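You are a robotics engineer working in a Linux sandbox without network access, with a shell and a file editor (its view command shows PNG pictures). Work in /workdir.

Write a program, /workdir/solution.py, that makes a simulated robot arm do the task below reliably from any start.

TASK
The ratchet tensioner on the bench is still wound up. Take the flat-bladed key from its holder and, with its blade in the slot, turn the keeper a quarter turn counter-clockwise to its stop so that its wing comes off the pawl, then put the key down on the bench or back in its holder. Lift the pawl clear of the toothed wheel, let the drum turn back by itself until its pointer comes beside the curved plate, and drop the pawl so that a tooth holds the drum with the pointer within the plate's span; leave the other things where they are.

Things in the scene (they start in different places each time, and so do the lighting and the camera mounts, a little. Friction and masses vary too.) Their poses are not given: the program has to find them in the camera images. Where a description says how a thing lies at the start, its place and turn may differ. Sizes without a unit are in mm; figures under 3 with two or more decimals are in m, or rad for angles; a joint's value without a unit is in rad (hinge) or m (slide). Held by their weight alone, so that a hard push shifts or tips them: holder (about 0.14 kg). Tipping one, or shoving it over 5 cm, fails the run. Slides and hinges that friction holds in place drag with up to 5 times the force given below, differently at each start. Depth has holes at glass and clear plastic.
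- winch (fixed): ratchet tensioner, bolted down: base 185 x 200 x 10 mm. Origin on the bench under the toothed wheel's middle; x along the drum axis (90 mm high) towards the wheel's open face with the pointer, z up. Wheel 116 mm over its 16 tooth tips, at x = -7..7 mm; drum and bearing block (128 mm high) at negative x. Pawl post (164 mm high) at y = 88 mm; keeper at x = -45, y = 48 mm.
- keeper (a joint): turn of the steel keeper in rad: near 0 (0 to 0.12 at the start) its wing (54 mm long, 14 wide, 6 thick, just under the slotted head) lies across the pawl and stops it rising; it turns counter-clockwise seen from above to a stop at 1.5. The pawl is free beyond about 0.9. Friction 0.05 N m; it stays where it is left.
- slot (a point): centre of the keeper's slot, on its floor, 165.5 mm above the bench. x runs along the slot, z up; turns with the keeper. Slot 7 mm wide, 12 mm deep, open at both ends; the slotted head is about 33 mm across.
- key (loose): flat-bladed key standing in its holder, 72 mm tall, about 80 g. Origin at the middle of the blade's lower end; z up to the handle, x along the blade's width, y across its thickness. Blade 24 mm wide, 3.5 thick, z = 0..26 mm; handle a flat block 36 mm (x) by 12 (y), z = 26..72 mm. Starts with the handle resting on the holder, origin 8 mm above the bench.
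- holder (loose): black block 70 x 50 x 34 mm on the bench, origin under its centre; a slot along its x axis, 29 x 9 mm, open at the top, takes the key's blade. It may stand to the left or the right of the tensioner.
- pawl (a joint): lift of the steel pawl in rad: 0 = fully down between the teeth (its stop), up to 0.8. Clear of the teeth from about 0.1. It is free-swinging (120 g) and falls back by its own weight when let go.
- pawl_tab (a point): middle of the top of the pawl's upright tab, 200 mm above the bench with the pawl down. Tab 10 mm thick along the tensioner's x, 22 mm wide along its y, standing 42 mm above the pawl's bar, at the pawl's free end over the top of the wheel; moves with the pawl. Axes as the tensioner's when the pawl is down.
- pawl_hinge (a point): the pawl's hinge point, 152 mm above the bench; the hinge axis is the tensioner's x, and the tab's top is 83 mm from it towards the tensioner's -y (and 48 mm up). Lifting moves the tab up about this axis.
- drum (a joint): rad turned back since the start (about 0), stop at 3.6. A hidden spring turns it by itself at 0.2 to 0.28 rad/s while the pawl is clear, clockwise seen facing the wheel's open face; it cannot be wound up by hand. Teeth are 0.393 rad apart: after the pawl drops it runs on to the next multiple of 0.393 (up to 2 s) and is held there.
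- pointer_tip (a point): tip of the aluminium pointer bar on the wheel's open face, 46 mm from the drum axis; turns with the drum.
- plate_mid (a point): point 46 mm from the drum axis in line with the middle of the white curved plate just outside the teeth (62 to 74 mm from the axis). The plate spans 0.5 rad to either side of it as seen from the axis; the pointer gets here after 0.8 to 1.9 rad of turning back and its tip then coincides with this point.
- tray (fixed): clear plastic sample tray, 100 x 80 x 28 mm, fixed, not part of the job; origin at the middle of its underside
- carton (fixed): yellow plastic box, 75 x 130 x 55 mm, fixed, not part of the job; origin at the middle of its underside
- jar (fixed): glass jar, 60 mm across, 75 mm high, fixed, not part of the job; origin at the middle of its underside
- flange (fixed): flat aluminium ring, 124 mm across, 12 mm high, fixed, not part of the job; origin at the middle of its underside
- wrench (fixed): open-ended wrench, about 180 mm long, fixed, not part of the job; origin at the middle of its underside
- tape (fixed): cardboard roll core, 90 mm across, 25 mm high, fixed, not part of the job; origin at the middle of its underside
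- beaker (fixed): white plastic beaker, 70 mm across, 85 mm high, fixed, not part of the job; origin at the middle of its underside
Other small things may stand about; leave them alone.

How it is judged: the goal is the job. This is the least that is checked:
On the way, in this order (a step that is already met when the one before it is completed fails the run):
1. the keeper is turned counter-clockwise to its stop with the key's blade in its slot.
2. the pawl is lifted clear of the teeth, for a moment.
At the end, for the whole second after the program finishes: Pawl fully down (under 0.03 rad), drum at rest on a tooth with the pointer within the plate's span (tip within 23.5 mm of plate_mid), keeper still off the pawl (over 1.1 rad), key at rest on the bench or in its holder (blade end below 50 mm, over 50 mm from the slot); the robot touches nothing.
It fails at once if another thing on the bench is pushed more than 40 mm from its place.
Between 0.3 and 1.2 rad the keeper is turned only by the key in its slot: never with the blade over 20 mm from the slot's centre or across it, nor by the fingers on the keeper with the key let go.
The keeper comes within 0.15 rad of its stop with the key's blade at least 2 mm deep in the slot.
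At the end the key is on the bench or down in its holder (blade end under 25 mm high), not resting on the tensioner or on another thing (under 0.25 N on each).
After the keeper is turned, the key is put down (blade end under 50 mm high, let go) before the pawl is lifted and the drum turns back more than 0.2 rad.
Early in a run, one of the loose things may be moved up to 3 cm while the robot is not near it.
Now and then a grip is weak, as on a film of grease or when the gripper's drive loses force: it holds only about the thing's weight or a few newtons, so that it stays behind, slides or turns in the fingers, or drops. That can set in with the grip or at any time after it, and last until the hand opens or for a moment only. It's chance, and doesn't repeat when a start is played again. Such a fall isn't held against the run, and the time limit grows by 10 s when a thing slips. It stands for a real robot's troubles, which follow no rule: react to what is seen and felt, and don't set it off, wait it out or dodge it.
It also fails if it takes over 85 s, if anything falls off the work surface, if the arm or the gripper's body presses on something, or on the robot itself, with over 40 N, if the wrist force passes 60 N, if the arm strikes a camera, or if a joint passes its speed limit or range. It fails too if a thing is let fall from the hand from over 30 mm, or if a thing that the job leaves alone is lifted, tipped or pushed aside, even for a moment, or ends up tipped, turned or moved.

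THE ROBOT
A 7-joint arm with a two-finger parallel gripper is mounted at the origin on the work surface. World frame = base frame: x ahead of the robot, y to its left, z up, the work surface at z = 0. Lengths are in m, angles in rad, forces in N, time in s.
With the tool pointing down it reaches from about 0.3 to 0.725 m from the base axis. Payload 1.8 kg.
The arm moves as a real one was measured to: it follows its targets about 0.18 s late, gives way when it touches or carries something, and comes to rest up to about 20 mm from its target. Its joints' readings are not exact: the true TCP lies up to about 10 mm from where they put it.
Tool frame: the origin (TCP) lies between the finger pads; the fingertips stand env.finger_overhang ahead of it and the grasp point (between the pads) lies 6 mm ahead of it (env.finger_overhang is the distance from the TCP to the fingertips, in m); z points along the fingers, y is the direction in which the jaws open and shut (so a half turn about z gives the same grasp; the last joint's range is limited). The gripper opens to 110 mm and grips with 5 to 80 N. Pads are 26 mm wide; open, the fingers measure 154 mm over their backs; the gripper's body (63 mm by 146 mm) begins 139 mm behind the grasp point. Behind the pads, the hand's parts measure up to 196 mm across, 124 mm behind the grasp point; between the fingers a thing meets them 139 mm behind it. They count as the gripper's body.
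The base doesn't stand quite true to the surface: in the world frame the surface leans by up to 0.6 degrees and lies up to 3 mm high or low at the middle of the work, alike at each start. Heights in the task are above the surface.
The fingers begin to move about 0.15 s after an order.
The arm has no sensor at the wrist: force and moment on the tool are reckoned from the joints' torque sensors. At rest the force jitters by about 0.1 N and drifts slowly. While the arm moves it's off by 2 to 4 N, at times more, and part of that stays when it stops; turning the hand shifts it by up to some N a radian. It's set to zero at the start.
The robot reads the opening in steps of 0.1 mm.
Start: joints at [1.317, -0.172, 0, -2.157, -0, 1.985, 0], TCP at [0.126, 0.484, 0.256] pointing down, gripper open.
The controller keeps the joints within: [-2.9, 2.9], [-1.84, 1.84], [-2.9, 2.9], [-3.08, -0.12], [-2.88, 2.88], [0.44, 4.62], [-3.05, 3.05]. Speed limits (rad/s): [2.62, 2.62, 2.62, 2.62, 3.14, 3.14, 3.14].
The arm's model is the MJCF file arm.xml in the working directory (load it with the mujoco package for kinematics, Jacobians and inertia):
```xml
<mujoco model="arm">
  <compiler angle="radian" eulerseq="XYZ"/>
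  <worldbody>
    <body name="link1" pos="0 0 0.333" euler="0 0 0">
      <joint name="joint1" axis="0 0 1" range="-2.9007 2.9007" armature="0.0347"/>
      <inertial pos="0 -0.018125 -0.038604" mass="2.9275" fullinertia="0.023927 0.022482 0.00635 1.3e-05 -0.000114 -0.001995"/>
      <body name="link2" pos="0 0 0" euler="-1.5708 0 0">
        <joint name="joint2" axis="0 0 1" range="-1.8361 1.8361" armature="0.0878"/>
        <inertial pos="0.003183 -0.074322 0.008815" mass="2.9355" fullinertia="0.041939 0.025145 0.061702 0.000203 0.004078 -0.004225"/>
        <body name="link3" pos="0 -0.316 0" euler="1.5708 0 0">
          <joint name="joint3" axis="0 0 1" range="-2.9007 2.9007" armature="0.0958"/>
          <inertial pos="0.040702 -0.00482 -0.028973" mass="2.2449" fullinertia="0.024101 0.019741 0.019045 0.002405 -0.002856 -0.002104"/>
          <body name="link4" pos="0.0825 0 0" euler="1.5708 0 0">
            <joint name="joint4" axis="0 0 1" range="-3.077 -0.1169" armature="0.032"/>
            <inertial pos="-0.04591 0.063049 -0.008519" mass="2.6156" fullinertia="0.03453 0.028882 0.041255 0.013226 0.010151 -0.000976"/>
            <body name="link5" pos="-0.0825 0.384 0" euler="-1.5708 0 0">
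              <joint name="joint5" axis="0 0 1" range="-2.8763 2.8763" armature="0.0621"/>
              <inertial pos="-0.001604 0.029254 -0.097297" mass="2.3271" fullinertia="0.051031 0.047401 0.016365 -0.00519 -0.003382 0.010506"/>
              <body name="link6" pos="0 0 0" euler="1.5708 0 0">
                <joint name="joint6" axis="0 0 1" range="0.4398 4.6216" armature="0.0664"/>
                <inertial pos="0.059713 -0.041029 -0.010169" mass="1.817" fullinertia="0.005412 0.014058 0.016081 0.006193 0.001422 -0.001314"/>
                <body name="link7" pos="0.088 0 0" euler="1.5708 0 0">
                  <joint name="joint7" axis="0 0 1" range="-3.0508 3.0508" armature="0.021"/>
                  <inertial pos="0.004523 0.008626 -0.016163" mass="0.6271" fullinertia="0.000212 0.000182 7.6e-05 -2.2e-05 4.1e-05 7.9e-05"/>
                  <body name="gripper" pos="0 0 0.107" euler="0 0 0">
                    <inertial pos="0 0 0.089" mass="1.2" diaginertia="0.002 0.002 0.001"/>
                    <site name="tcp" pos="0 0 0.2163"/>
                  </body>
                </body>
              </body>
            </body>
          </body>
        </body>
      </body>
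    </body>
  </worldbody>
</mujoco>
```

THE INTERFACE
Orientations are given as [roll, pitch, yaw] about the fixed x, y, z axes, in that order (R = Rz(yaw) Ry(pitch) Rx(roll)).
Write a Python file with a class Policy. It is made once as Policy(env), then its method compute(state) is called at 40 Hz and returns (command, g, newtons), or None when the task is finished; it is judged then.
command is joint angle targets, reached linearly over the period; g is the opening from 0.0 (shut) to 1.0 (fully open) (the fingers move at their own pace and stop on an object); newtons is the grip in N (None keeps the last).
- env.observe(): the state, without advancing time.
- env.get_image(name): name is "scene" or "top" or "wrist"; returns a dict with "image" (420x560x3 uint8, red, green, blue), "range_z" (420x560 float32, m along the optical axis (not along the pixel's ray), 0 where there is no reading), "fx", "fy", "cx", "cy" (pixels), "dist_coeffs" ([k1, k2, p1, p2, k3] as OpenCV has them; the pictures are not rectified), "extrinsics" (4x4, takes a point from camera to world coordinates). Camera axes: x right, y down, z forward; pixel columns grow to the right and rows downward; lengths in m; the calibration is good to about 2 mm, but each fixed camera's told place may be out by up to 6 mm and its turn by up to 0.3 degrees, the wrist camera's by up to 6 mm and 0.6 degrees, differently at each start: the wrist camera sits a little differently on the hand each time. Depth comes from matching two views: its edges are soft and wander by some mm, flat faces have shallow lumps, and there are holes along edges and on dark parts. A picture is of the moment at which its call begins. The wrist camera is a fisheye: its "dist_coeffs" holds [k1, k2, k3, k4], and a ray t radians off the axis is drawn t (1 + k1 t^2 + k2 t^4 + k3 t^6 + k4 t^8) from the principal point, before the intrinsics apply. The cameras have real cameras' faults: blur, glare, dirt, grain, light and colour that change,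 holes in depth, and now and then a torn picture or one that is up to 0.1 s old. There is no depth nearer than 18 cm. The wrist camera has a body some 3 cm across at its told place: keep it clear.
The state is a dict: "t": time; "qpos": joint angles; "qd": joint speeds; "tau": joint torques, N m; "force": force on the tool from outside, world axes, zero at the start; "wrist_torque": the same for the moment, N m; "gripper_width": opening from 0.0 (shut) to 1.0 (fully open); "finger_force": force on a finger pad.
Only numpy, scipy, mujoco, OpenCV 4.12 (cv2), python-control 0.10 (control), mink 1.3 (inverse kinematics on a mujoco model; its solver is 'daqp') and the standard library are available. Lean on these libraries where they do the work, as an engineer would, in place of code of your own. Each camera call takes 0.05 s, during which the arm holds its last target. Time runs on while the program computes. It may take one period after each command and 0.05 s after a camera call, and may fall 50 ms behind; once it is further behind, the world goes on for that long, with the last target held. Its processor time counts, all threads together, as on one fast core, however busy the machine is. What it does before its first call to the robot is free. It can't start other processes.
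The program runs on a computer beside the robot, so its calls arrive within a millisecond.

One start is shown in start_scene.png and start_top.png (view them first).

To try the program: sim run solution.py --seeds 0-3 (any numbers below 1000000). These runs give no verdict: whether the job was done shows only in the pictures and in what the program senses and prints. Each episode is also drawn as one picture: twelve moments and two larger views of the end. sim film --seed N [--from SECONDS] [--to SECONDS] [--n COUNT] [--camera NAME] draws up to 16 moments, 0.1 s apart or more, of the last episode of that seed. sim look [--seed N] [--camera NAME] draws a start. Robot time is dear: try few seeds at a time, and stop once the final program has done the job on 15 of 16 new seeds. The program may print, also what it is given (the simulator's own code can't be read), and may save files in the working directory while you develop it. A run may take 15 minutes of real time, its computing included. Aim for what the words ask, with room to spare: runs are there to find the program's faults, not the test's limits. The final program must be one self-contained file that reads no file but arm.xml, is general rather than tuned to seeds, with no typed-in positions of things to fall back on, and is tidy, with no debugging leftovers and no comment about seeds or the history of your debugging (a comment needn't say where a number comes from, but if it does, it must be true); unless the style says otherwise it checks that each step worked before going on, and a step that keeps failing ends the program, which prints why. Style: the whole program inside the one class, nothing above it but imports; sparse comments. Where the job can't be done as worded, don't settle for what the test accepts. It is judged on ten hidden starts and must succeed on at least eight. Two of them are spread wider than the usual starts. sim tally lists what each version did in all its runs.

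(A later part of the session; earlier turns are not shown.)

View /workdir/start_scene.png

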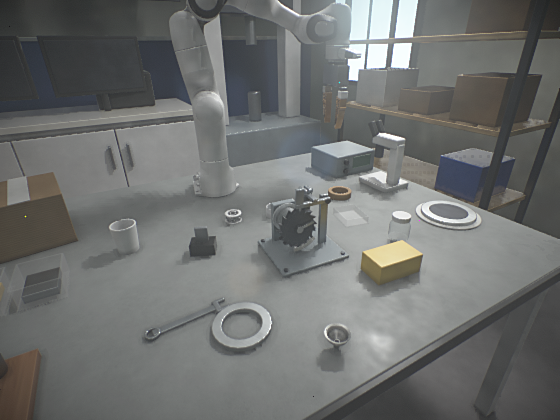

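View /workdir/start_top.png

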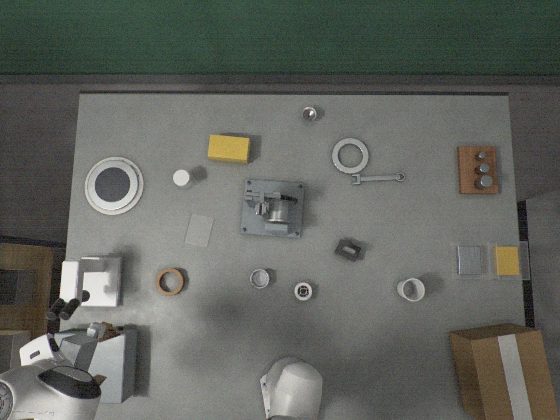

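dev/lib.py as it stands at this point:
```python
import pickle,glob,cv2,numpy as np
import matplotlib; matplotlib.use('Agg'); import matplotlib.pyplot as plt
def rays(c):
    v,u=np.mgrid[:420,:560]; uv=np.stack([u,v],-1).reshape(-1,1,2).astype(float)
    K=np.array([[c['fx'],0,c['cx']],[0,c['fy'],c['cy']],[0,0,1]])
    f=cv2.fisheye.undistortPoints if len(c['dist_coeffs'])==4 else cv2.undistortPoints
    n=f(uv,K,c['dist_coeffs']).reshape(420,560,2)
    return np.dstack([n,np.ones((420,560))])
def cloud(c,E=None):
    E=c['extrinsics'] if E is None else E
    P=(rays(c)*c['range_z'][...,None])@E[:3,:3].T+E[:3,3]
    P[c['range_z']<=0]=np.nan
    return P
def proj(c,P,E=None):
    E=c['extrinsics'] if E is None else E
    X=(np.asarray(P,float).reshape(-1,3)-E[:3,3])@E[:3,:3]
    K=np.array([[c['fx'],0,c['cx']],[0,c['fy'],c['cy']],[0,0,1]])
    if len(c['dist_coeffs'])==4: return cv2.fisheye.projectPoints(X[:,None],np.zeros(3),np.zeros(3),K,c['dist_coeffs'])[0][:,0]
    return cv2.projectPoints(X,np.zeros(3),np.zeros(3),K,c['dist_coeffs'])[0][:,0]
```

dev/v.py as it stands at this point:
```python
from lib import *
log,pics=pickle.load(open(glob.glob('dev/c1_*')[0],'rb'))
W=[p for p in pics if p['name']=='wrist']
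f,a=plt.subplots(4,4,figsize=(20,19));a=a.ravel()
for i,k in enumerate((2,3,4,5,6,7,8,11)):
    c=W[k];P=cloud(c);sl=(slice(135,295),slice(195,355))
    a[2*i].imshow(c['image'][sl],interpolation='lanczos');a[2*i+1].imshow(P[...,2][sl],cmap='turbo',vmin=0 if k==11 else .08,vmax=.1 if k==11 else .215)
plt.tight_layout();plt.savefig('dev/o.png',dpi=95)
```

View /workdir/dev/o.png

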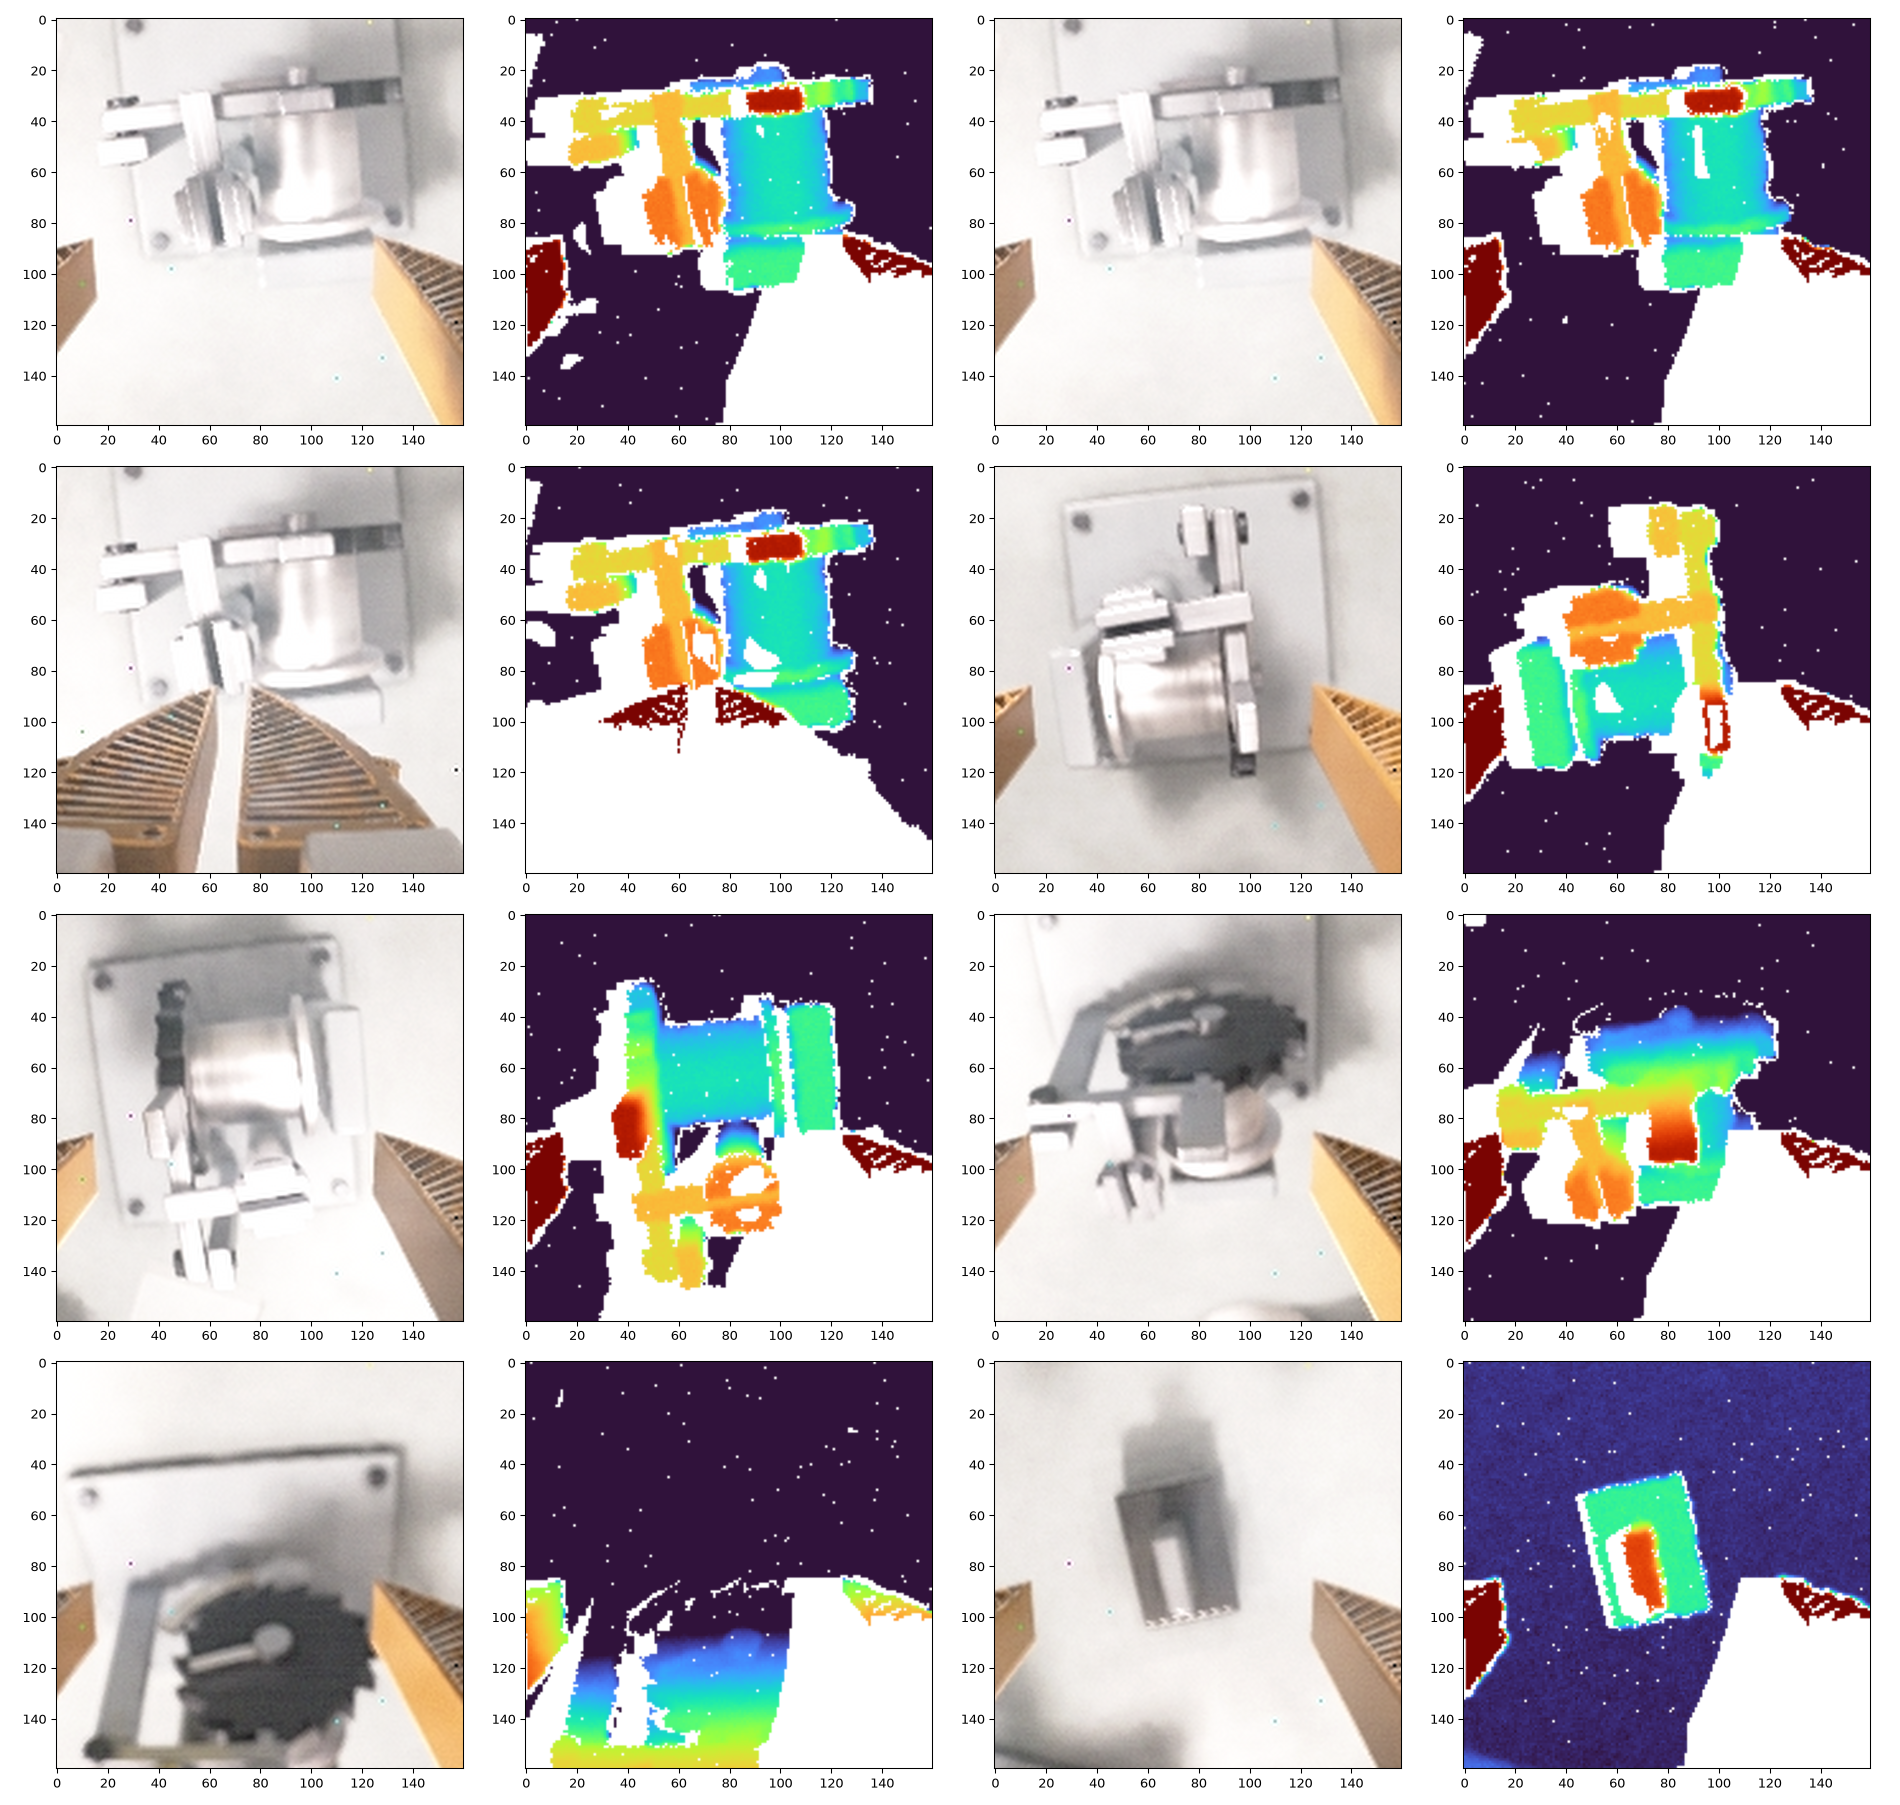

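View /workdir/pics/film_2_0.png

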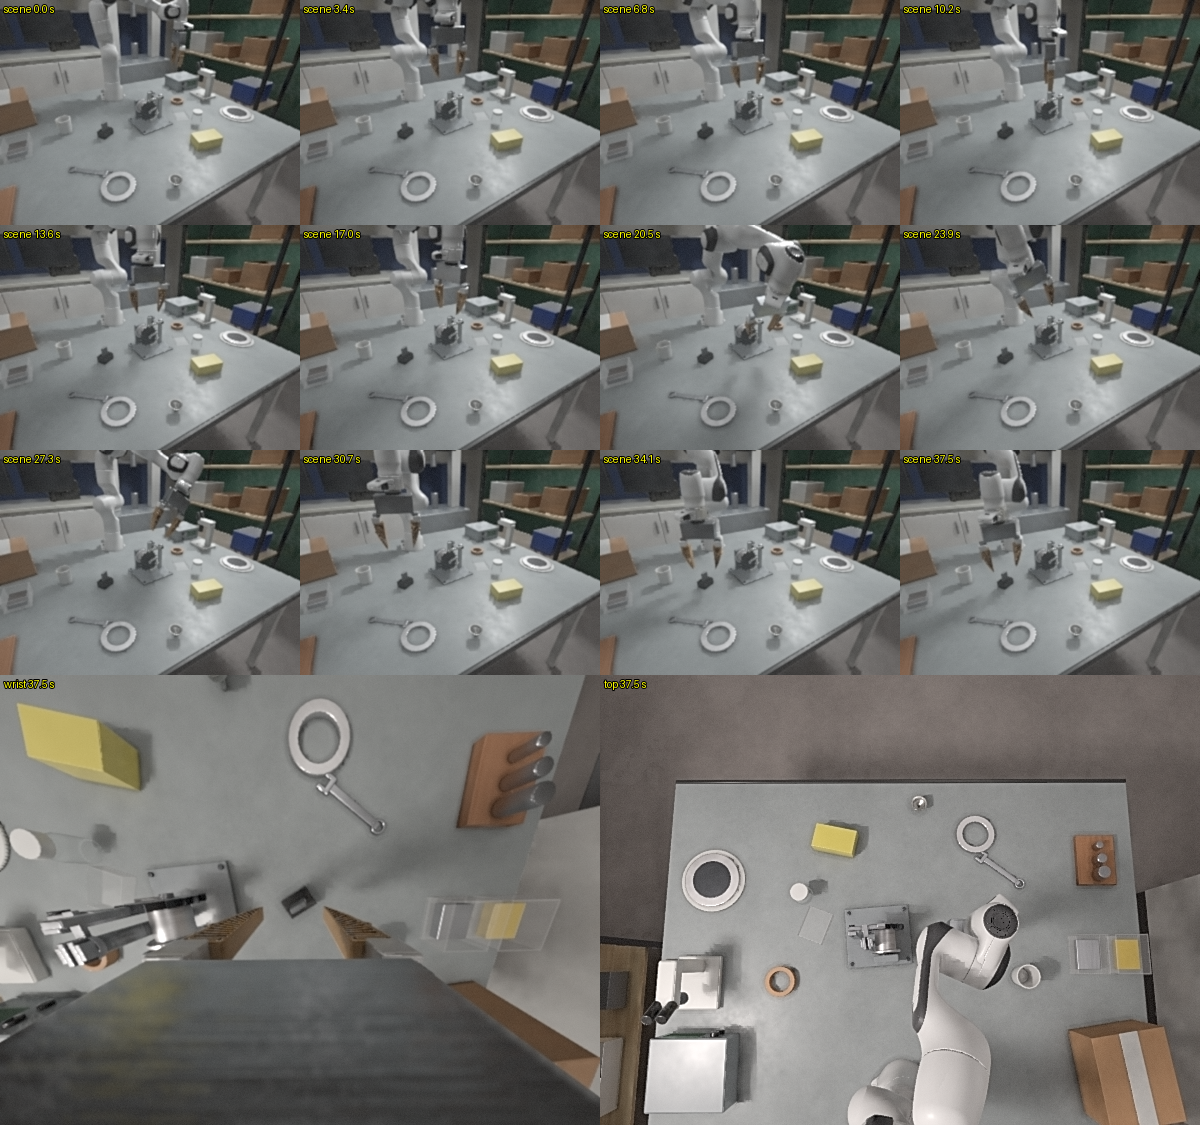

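```bash
cd /workdir; cat > dev/v.py <<'E'
from lib import *
import mujoco
log,pics=pickle.load(open(glob.glob('dev/c1_*')[0],'rb'))
t=np.array([l['t'] for l in log]);g=lambda k:np.array([l[k] for l in log])
q,cmd,qd,tau=g('qpos'),g('cmd'),g('qd'),g('tau')
print(np.unique(np.round(np.diff(t),3),return_counts=True))
m=mujoco.MjModel.from_xml_path('arm.xml');d=mujoco.MjData(m)
G=[]
for x in q:
    d.qpos[:]=x;mujoco.mj_forward(m,d);G.append(d.qfrc_bias.copy())
G=np.array(G)
f,a=plt.subplots(7,3,figsize=(20,20))
for j in range(7):
    e=np.r_[0,cmd[:-1,j]-q[1:,j]]
    a[j,0].plot(qd[:,j],e,'.-',ms=2,lw=.3);a[j,0].grid()
    a[j,1].plot(qd[:,j],e,'.-',ms=2,lw=.3);a[j,1].grid();a[j,1].set_xlim(-.15,.15);a[j,1].set_ylim(-.07,.07)
    a[j,2].plot(t,tau[:,j]-G[:,j])
plt.tight_layout();plt.savefig('dev/o.png',dpi=90)
print(np.std(q[140:160],0),np.std(qd[140:160],0))
E
python dev/v.py
```

View /workdir/dev/o.png

```text
(array([0.025, 0.075, 0.125, 0.275]), array([1396,    7,    3,    1]))
[8.36275316e-06 8.67843255e-06 9.72709804e-06 1.05472252e-05
 8.10956180e-06 1.11561152e-05 1.01874051e-05] [0.00103267 0.00133058 0.00161445 0.00132159 0.00122951 0.00149906
 0.00122455]
```

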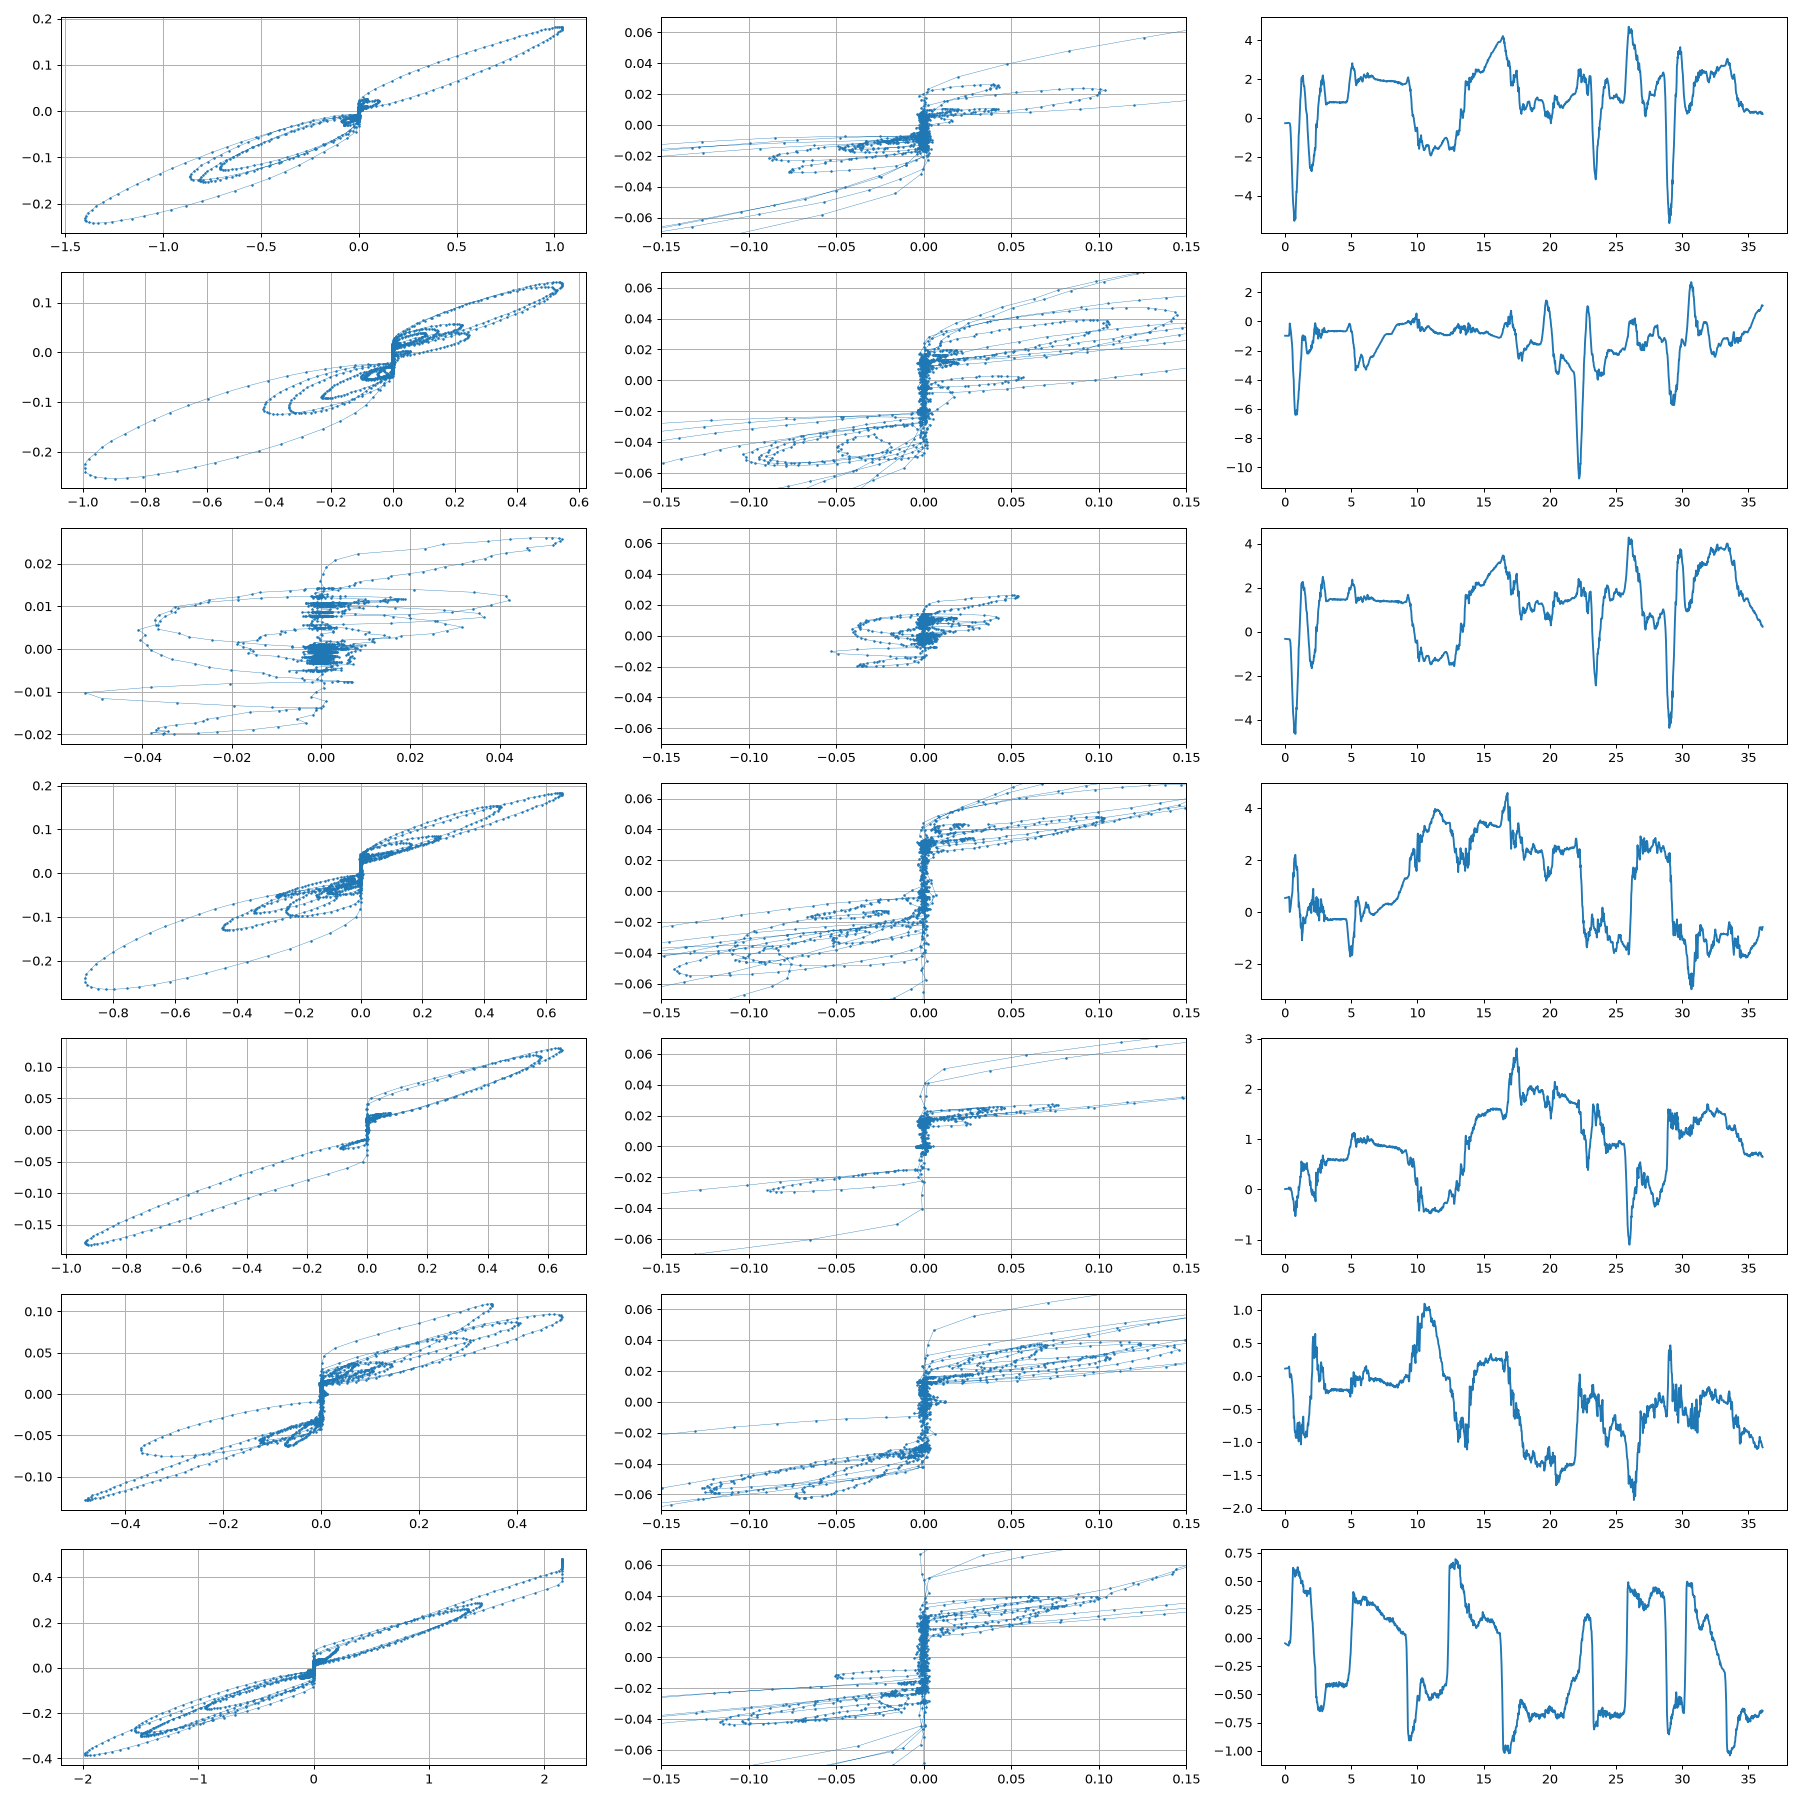

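```bash
cd /workdir; cat > dev/id.py <<'E'
from lib import *
import mujoco
from scipy.signal import savgol_filter
from scipy.optimize import least_squares
log,pics=pickle.load(open(glob.glob('dev/c1_*')[0],'rb'))
t=np.array([l['t'] for l in log]);g=lambda k:np.array([l[k] for l in log])
q,cmd,qd=g('qpos'),g('cmd'),g('qd')
m=mujoco.MjModel.from_xml_path('arm.xml');d=mujoco.MjData(m)
qdd=np.gradient(qd,t,axis=0)
Js=[];Ma=[];Jt=[];G=[]
for x,v,a in zip(q,qd,qdd):
    d.qpos[:]=x;d.qvel[:]=0;mujoco.mj_forward(m,d);G.append(d.qfrc_bias.copy())
    J=np.zeros((6,7));mujoco.mj_jacBody(m,d,J[:3],J[3:],m.body('gripper').id);Js.append(J)
    J=np.zeros((6,7));mujoco.mj_jacSite(m,d,J[:3],J[3:],0);Jt.append(J)
    r=np.zeros(7);mujoco.mj_mulM(m,d,r,a);Ma.append(r)
Ma=np.array(Ma);G=np.array(G)
ok=(abs(qd)>.01)&(abs(qd)<1.9)
ok[abs(qd[:,6])>2]=False
for name,J in (('flange',np.array(Js)),('tcp',np.array(Jt))):
  A=np.einsum('nki,nkj->nij',J[:,:3],J[:,:3]);B=np.einsum('nki,nkj->nij',J[:,3:],J[:,3:])
  for dl in (0,.01,.02,.03,.04,.05):
    c=np.stack([np.interp(t-dl,t+.025,cmd[:,j]) for j in range(7)],1);e=c-q
    mv=lambda M,v:np.einsum('nij,nj->ni',M,v)
    def res(p):
        Kq,Dq,f,b=p[:28].reshape(4,7);kx,kr,dx,dr=p[28:32]
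        return (Kq*e+kx*mv(A,e)+kr*mv(B,e)-Dq*qd-dx*mv(A,qd)-dr*mv(B,qd)-f*np.sign(qd)-b-Ma)[ok]
    p0=np.r_[40,30,50,25,35,25,10,4,6,5,5,3,2,1,np.ones(7)*.5,np.zeros(7),400,15,37,2.]
    r=least_squares(lambda p:np.r_[res(p),(p-p0)[:7]*.5],p0,loss='soft_l1',f_scale=.1)
    print(name,dl,np.round(np.std(res(r.x)),3));print(np.round(r.x[:28].reshape(4,7),2),np.round(r.x[28:],2))
E
python dev/id.py
```

```text
flange 0 0.2
[[ 2.356e+01  2.339e+01  4.979e+01  4.990e+00  1.473e+01  1.329e+01
   4.400e-01]
 [ 4.320e+00  5.700e+00  1.467e+01  1.750e+00  2.220e+00  1.920e+00
   6.000e-02]
 [ 5.300e-01  7.400e-01  4.000e-01  4.100e-01  3.000e-01  2.400e-01
   6.000e-02]
 [-9.000e-02 -8.800e-01 -7.000e-02  5.300e-01 -4.000e-02 -6.000e-02
   1.000e-02]] [212.02   2.73  30.36   0.52]
flange 0.01 0.192
[[ 2.621e+01  2.468e+01  4.982e+01  6.110e+00  1.617e+01  1.445e+01
   4.900e-01]
 [ 4.510e+00  5.860e+00  1.387e+01  2.000e+00  2.290e+00  1.970e+00
   6.000e-02]
 [ 5.600e-01  7.800e-01  4.100e-01  4.400e-01  3.400e-01  2.700e-01
   8.000e-02]
 [-1.000e-01 -9.500e-01 -8.000e-02  5.700e-01 -4.000e-02 -6.000e-02
   1.000e-02]] [226.24   3.53  30.55   0.64]
flange 0.02 0.185
[[ 2.930e+01  2.599e+01  4.984e+01  7.510e+00  1.793e+01  1.579e+01
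   6.700e-01]
 [ 4.710e+00  6.010e+00  1.291e+01  2.290e+00  2.370e+00  2.010e+00
   8.000e-02]
 [ 6.000e-01  8.300e-01  4.400e-01  4.800e-01  3.900e-01  3.100e-01
   1.000e-01]
 [-1.200e-01 -1.030e+00 -1.000e-01  6.300e-01 -4.000e-02 -7.000e-02
   2.000e-02]] [242.66   4.64  30.77   0.79]
flange 0.03 0.177
[[ 3.250e+01  2.724e+01  4.987e+01  9.200e+00  2.015e+01  1.730e+01
   1.080e+00]
 [ 4.860e+00  6.130e+00  1.175e+01  2.630e+00  2.470e+00  2.040e+00
   1.300e-01]
 [ 6.500e-01  8.700e-01  4.700e-01  5.300e-01  4.500e-01  3.600e-01
   1.400e-01]
 [-1.400e-01 -1.110e+00 -1.300e-01  6.900e-01 -4.000e-02 -7.000e-02
   3.000e-02]] [261.18   6.1   30.93   0.98]
flange 0.04 0.171
[[ 3.566e+01  2.837e+01  4.990e+01  1.123e+01  2.321e+01  1.902e+01
   1.870e+00]
 [ 4.950e+00  6.210e+00  1.041e+01  3.010e+00  2.620e+00  2.060e+00
   2.200e-01]
 [ 6.900e-01  9.300e-01  5.000e-01  5.800e-01  5.400e-01  4.300e-01
   1.900e-01]
 [-1.600e-01 -1.200e+00 -1.500e-01  7.600e-01 -4.000e-02 -7.000e-02
   3.000e-02]] [282.44   7.98  31.05   1.21]
flange 0.05 0.166
[[ 3.920e+01  2.935e+01  4.992e+01  1.383e+01  2.829e+01  2.104e+01
   3.300e+00]
 [ 5.020e+00  6.260e+00  8.860e+00  3.470e+00  2.950e+00  2.060e+00
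   3.700e-01]
 [ 7.200e-01  9.800e-01  5.400e-01  6.400e-01  6.700e-01  5.000e-01
   2.700e-01]
 [-1.900e-01 -1.310e+00 -1.800e-01  8.600e-01 -4.000e-02 -8.000e-02
   4.000e-02]] [308.21  10.53  31.26   1.5 ]
tcp 0 0.283
[[ 4.469e+01  3.611e+01  4.911e+01 -4.770e+00  2.922e+01  2.501e+01
   9.200e-01]
 [ 7.160e+00  7.710e+00  1.996e+01 -2.500e-01  4.780e+00  3.650e+00
   1.300e-01]
 [ 5.600e-01  7.600e-01  1.400e-01  1.000e-01  7.200e-01  5.700e-01
   6.000e-02]
 [-8.000e-02 -8.600e-01  1.100e-01  4.100e-01 -9.000e-02 -2.100e-01
   1.000e-02]] [173.99   1.81  24.7    0.37]
tcp 0.01 0.283
[[ 4.896e+01  3.824e+01  4.948e+01 -4.210e+00  3.350e+01  2.523e+01
   1.060e+00]
 [ 7.370e+00  7.880e+00  1.966e+01 -4.000e-02  5.190e+00  3.430e+00
   1.400e-01]
 [ 6.000e-01  8.000e-01  1.400e-01  1.200e-01  8.100e-01  5.900e-01
   7.000e-02]
 [-9.000e-02 -9.100e-01  1.100e-01  4.400e-01 -1.000e-01 -2.100e-01
   1.000e-02]] [182.33   2.28  24.44   0.44]
tcp 0.02 0.285
[[ 5.405e+01  4.058e+01  4.964e+01 -3.270e+00  3.490e+01  2.626e+01
   1.210e+00]
 [ 7.640e+00  8.080e+00  1.921e+01  2.300e-01  5.040e+00  3.340e+00
   1.500e-01]
 [ 6.500e-01  8.500e-01  1.600e-01  1.400e-01  8.700e-01  6.300e-01
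   9.000e-02]
 [-1.000e-01 -9.700e-01  1.000e-01  4.800e-01 -1.000e-01 -2.200e-01
   1.000e-02]] [189.7    3.2   23.82   0.58]
tcp 0.03 0.289
[[ 5.973e+01  4.284e+01  4.972e+01 -1.980e+00  3.506e+01  2.785e+01
   1.540e+00]
 [ 7.890e+00  8.230e+00  1.864e+01  5.500e-01  4.650e+00  3.300e+00
   1.800e-01]
 [ 7.000e-01  9.100e-01  1.700e-01  1.600e-01  9.200e-01  6.900e-01
   1.200e-01]
 [-1.300e-01 -1.020e+00  9.000e-02  5.100e-01 -1.100e-01 -2.200e-01
   2.000e-02]] [196.87   4.59  22.98   0.77]
tcp 0.04 0.298
[[ 6.659e+01  4.449e+01  4.978e+01 -4.300e-01  3.522e+01  2.898e+01
   2.240e+00]
 [ 8.180e+00  8.240e+00  1.782e+01  8.800e-01  4.260e+00  3.170e+00
   2.500e-01]
 [ 7.500e-01  9.500e-01  1.800e-01  1.800e-01  9.600e-01  7.500e-01
   1.700e-01]
 [-1.600e-01 -1.080e+00  7.000e-02  5.500e-01 -1.100e-01 -2.300e-01
   3.000e-02]] [201.28   6.36  21.73   1.  ]
tcp 0.05 0.312
[[ 7.639e+01  4.565e+01  4.981e+01  1.400e+00  3.560e+01  2.989e+01
   3.600e+00]
 [ 8.700e+00  8.140e+00  1.674e+01  1.220e+00  3.880e+00  2.990e+00
   3.900e-01]
 [ 8.000e-01  9.900e-01  2.000e-01  2.000e-01  1.020e+00  8.100e-01
   2.400e-01]
 [-1.900e-01 -1.130e+00  5.000e-02  5.800e-01 -1.200e-01 -2.200e-01
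   4.000e-02]] [204.9    8.78  20.39   1.3 ]
```

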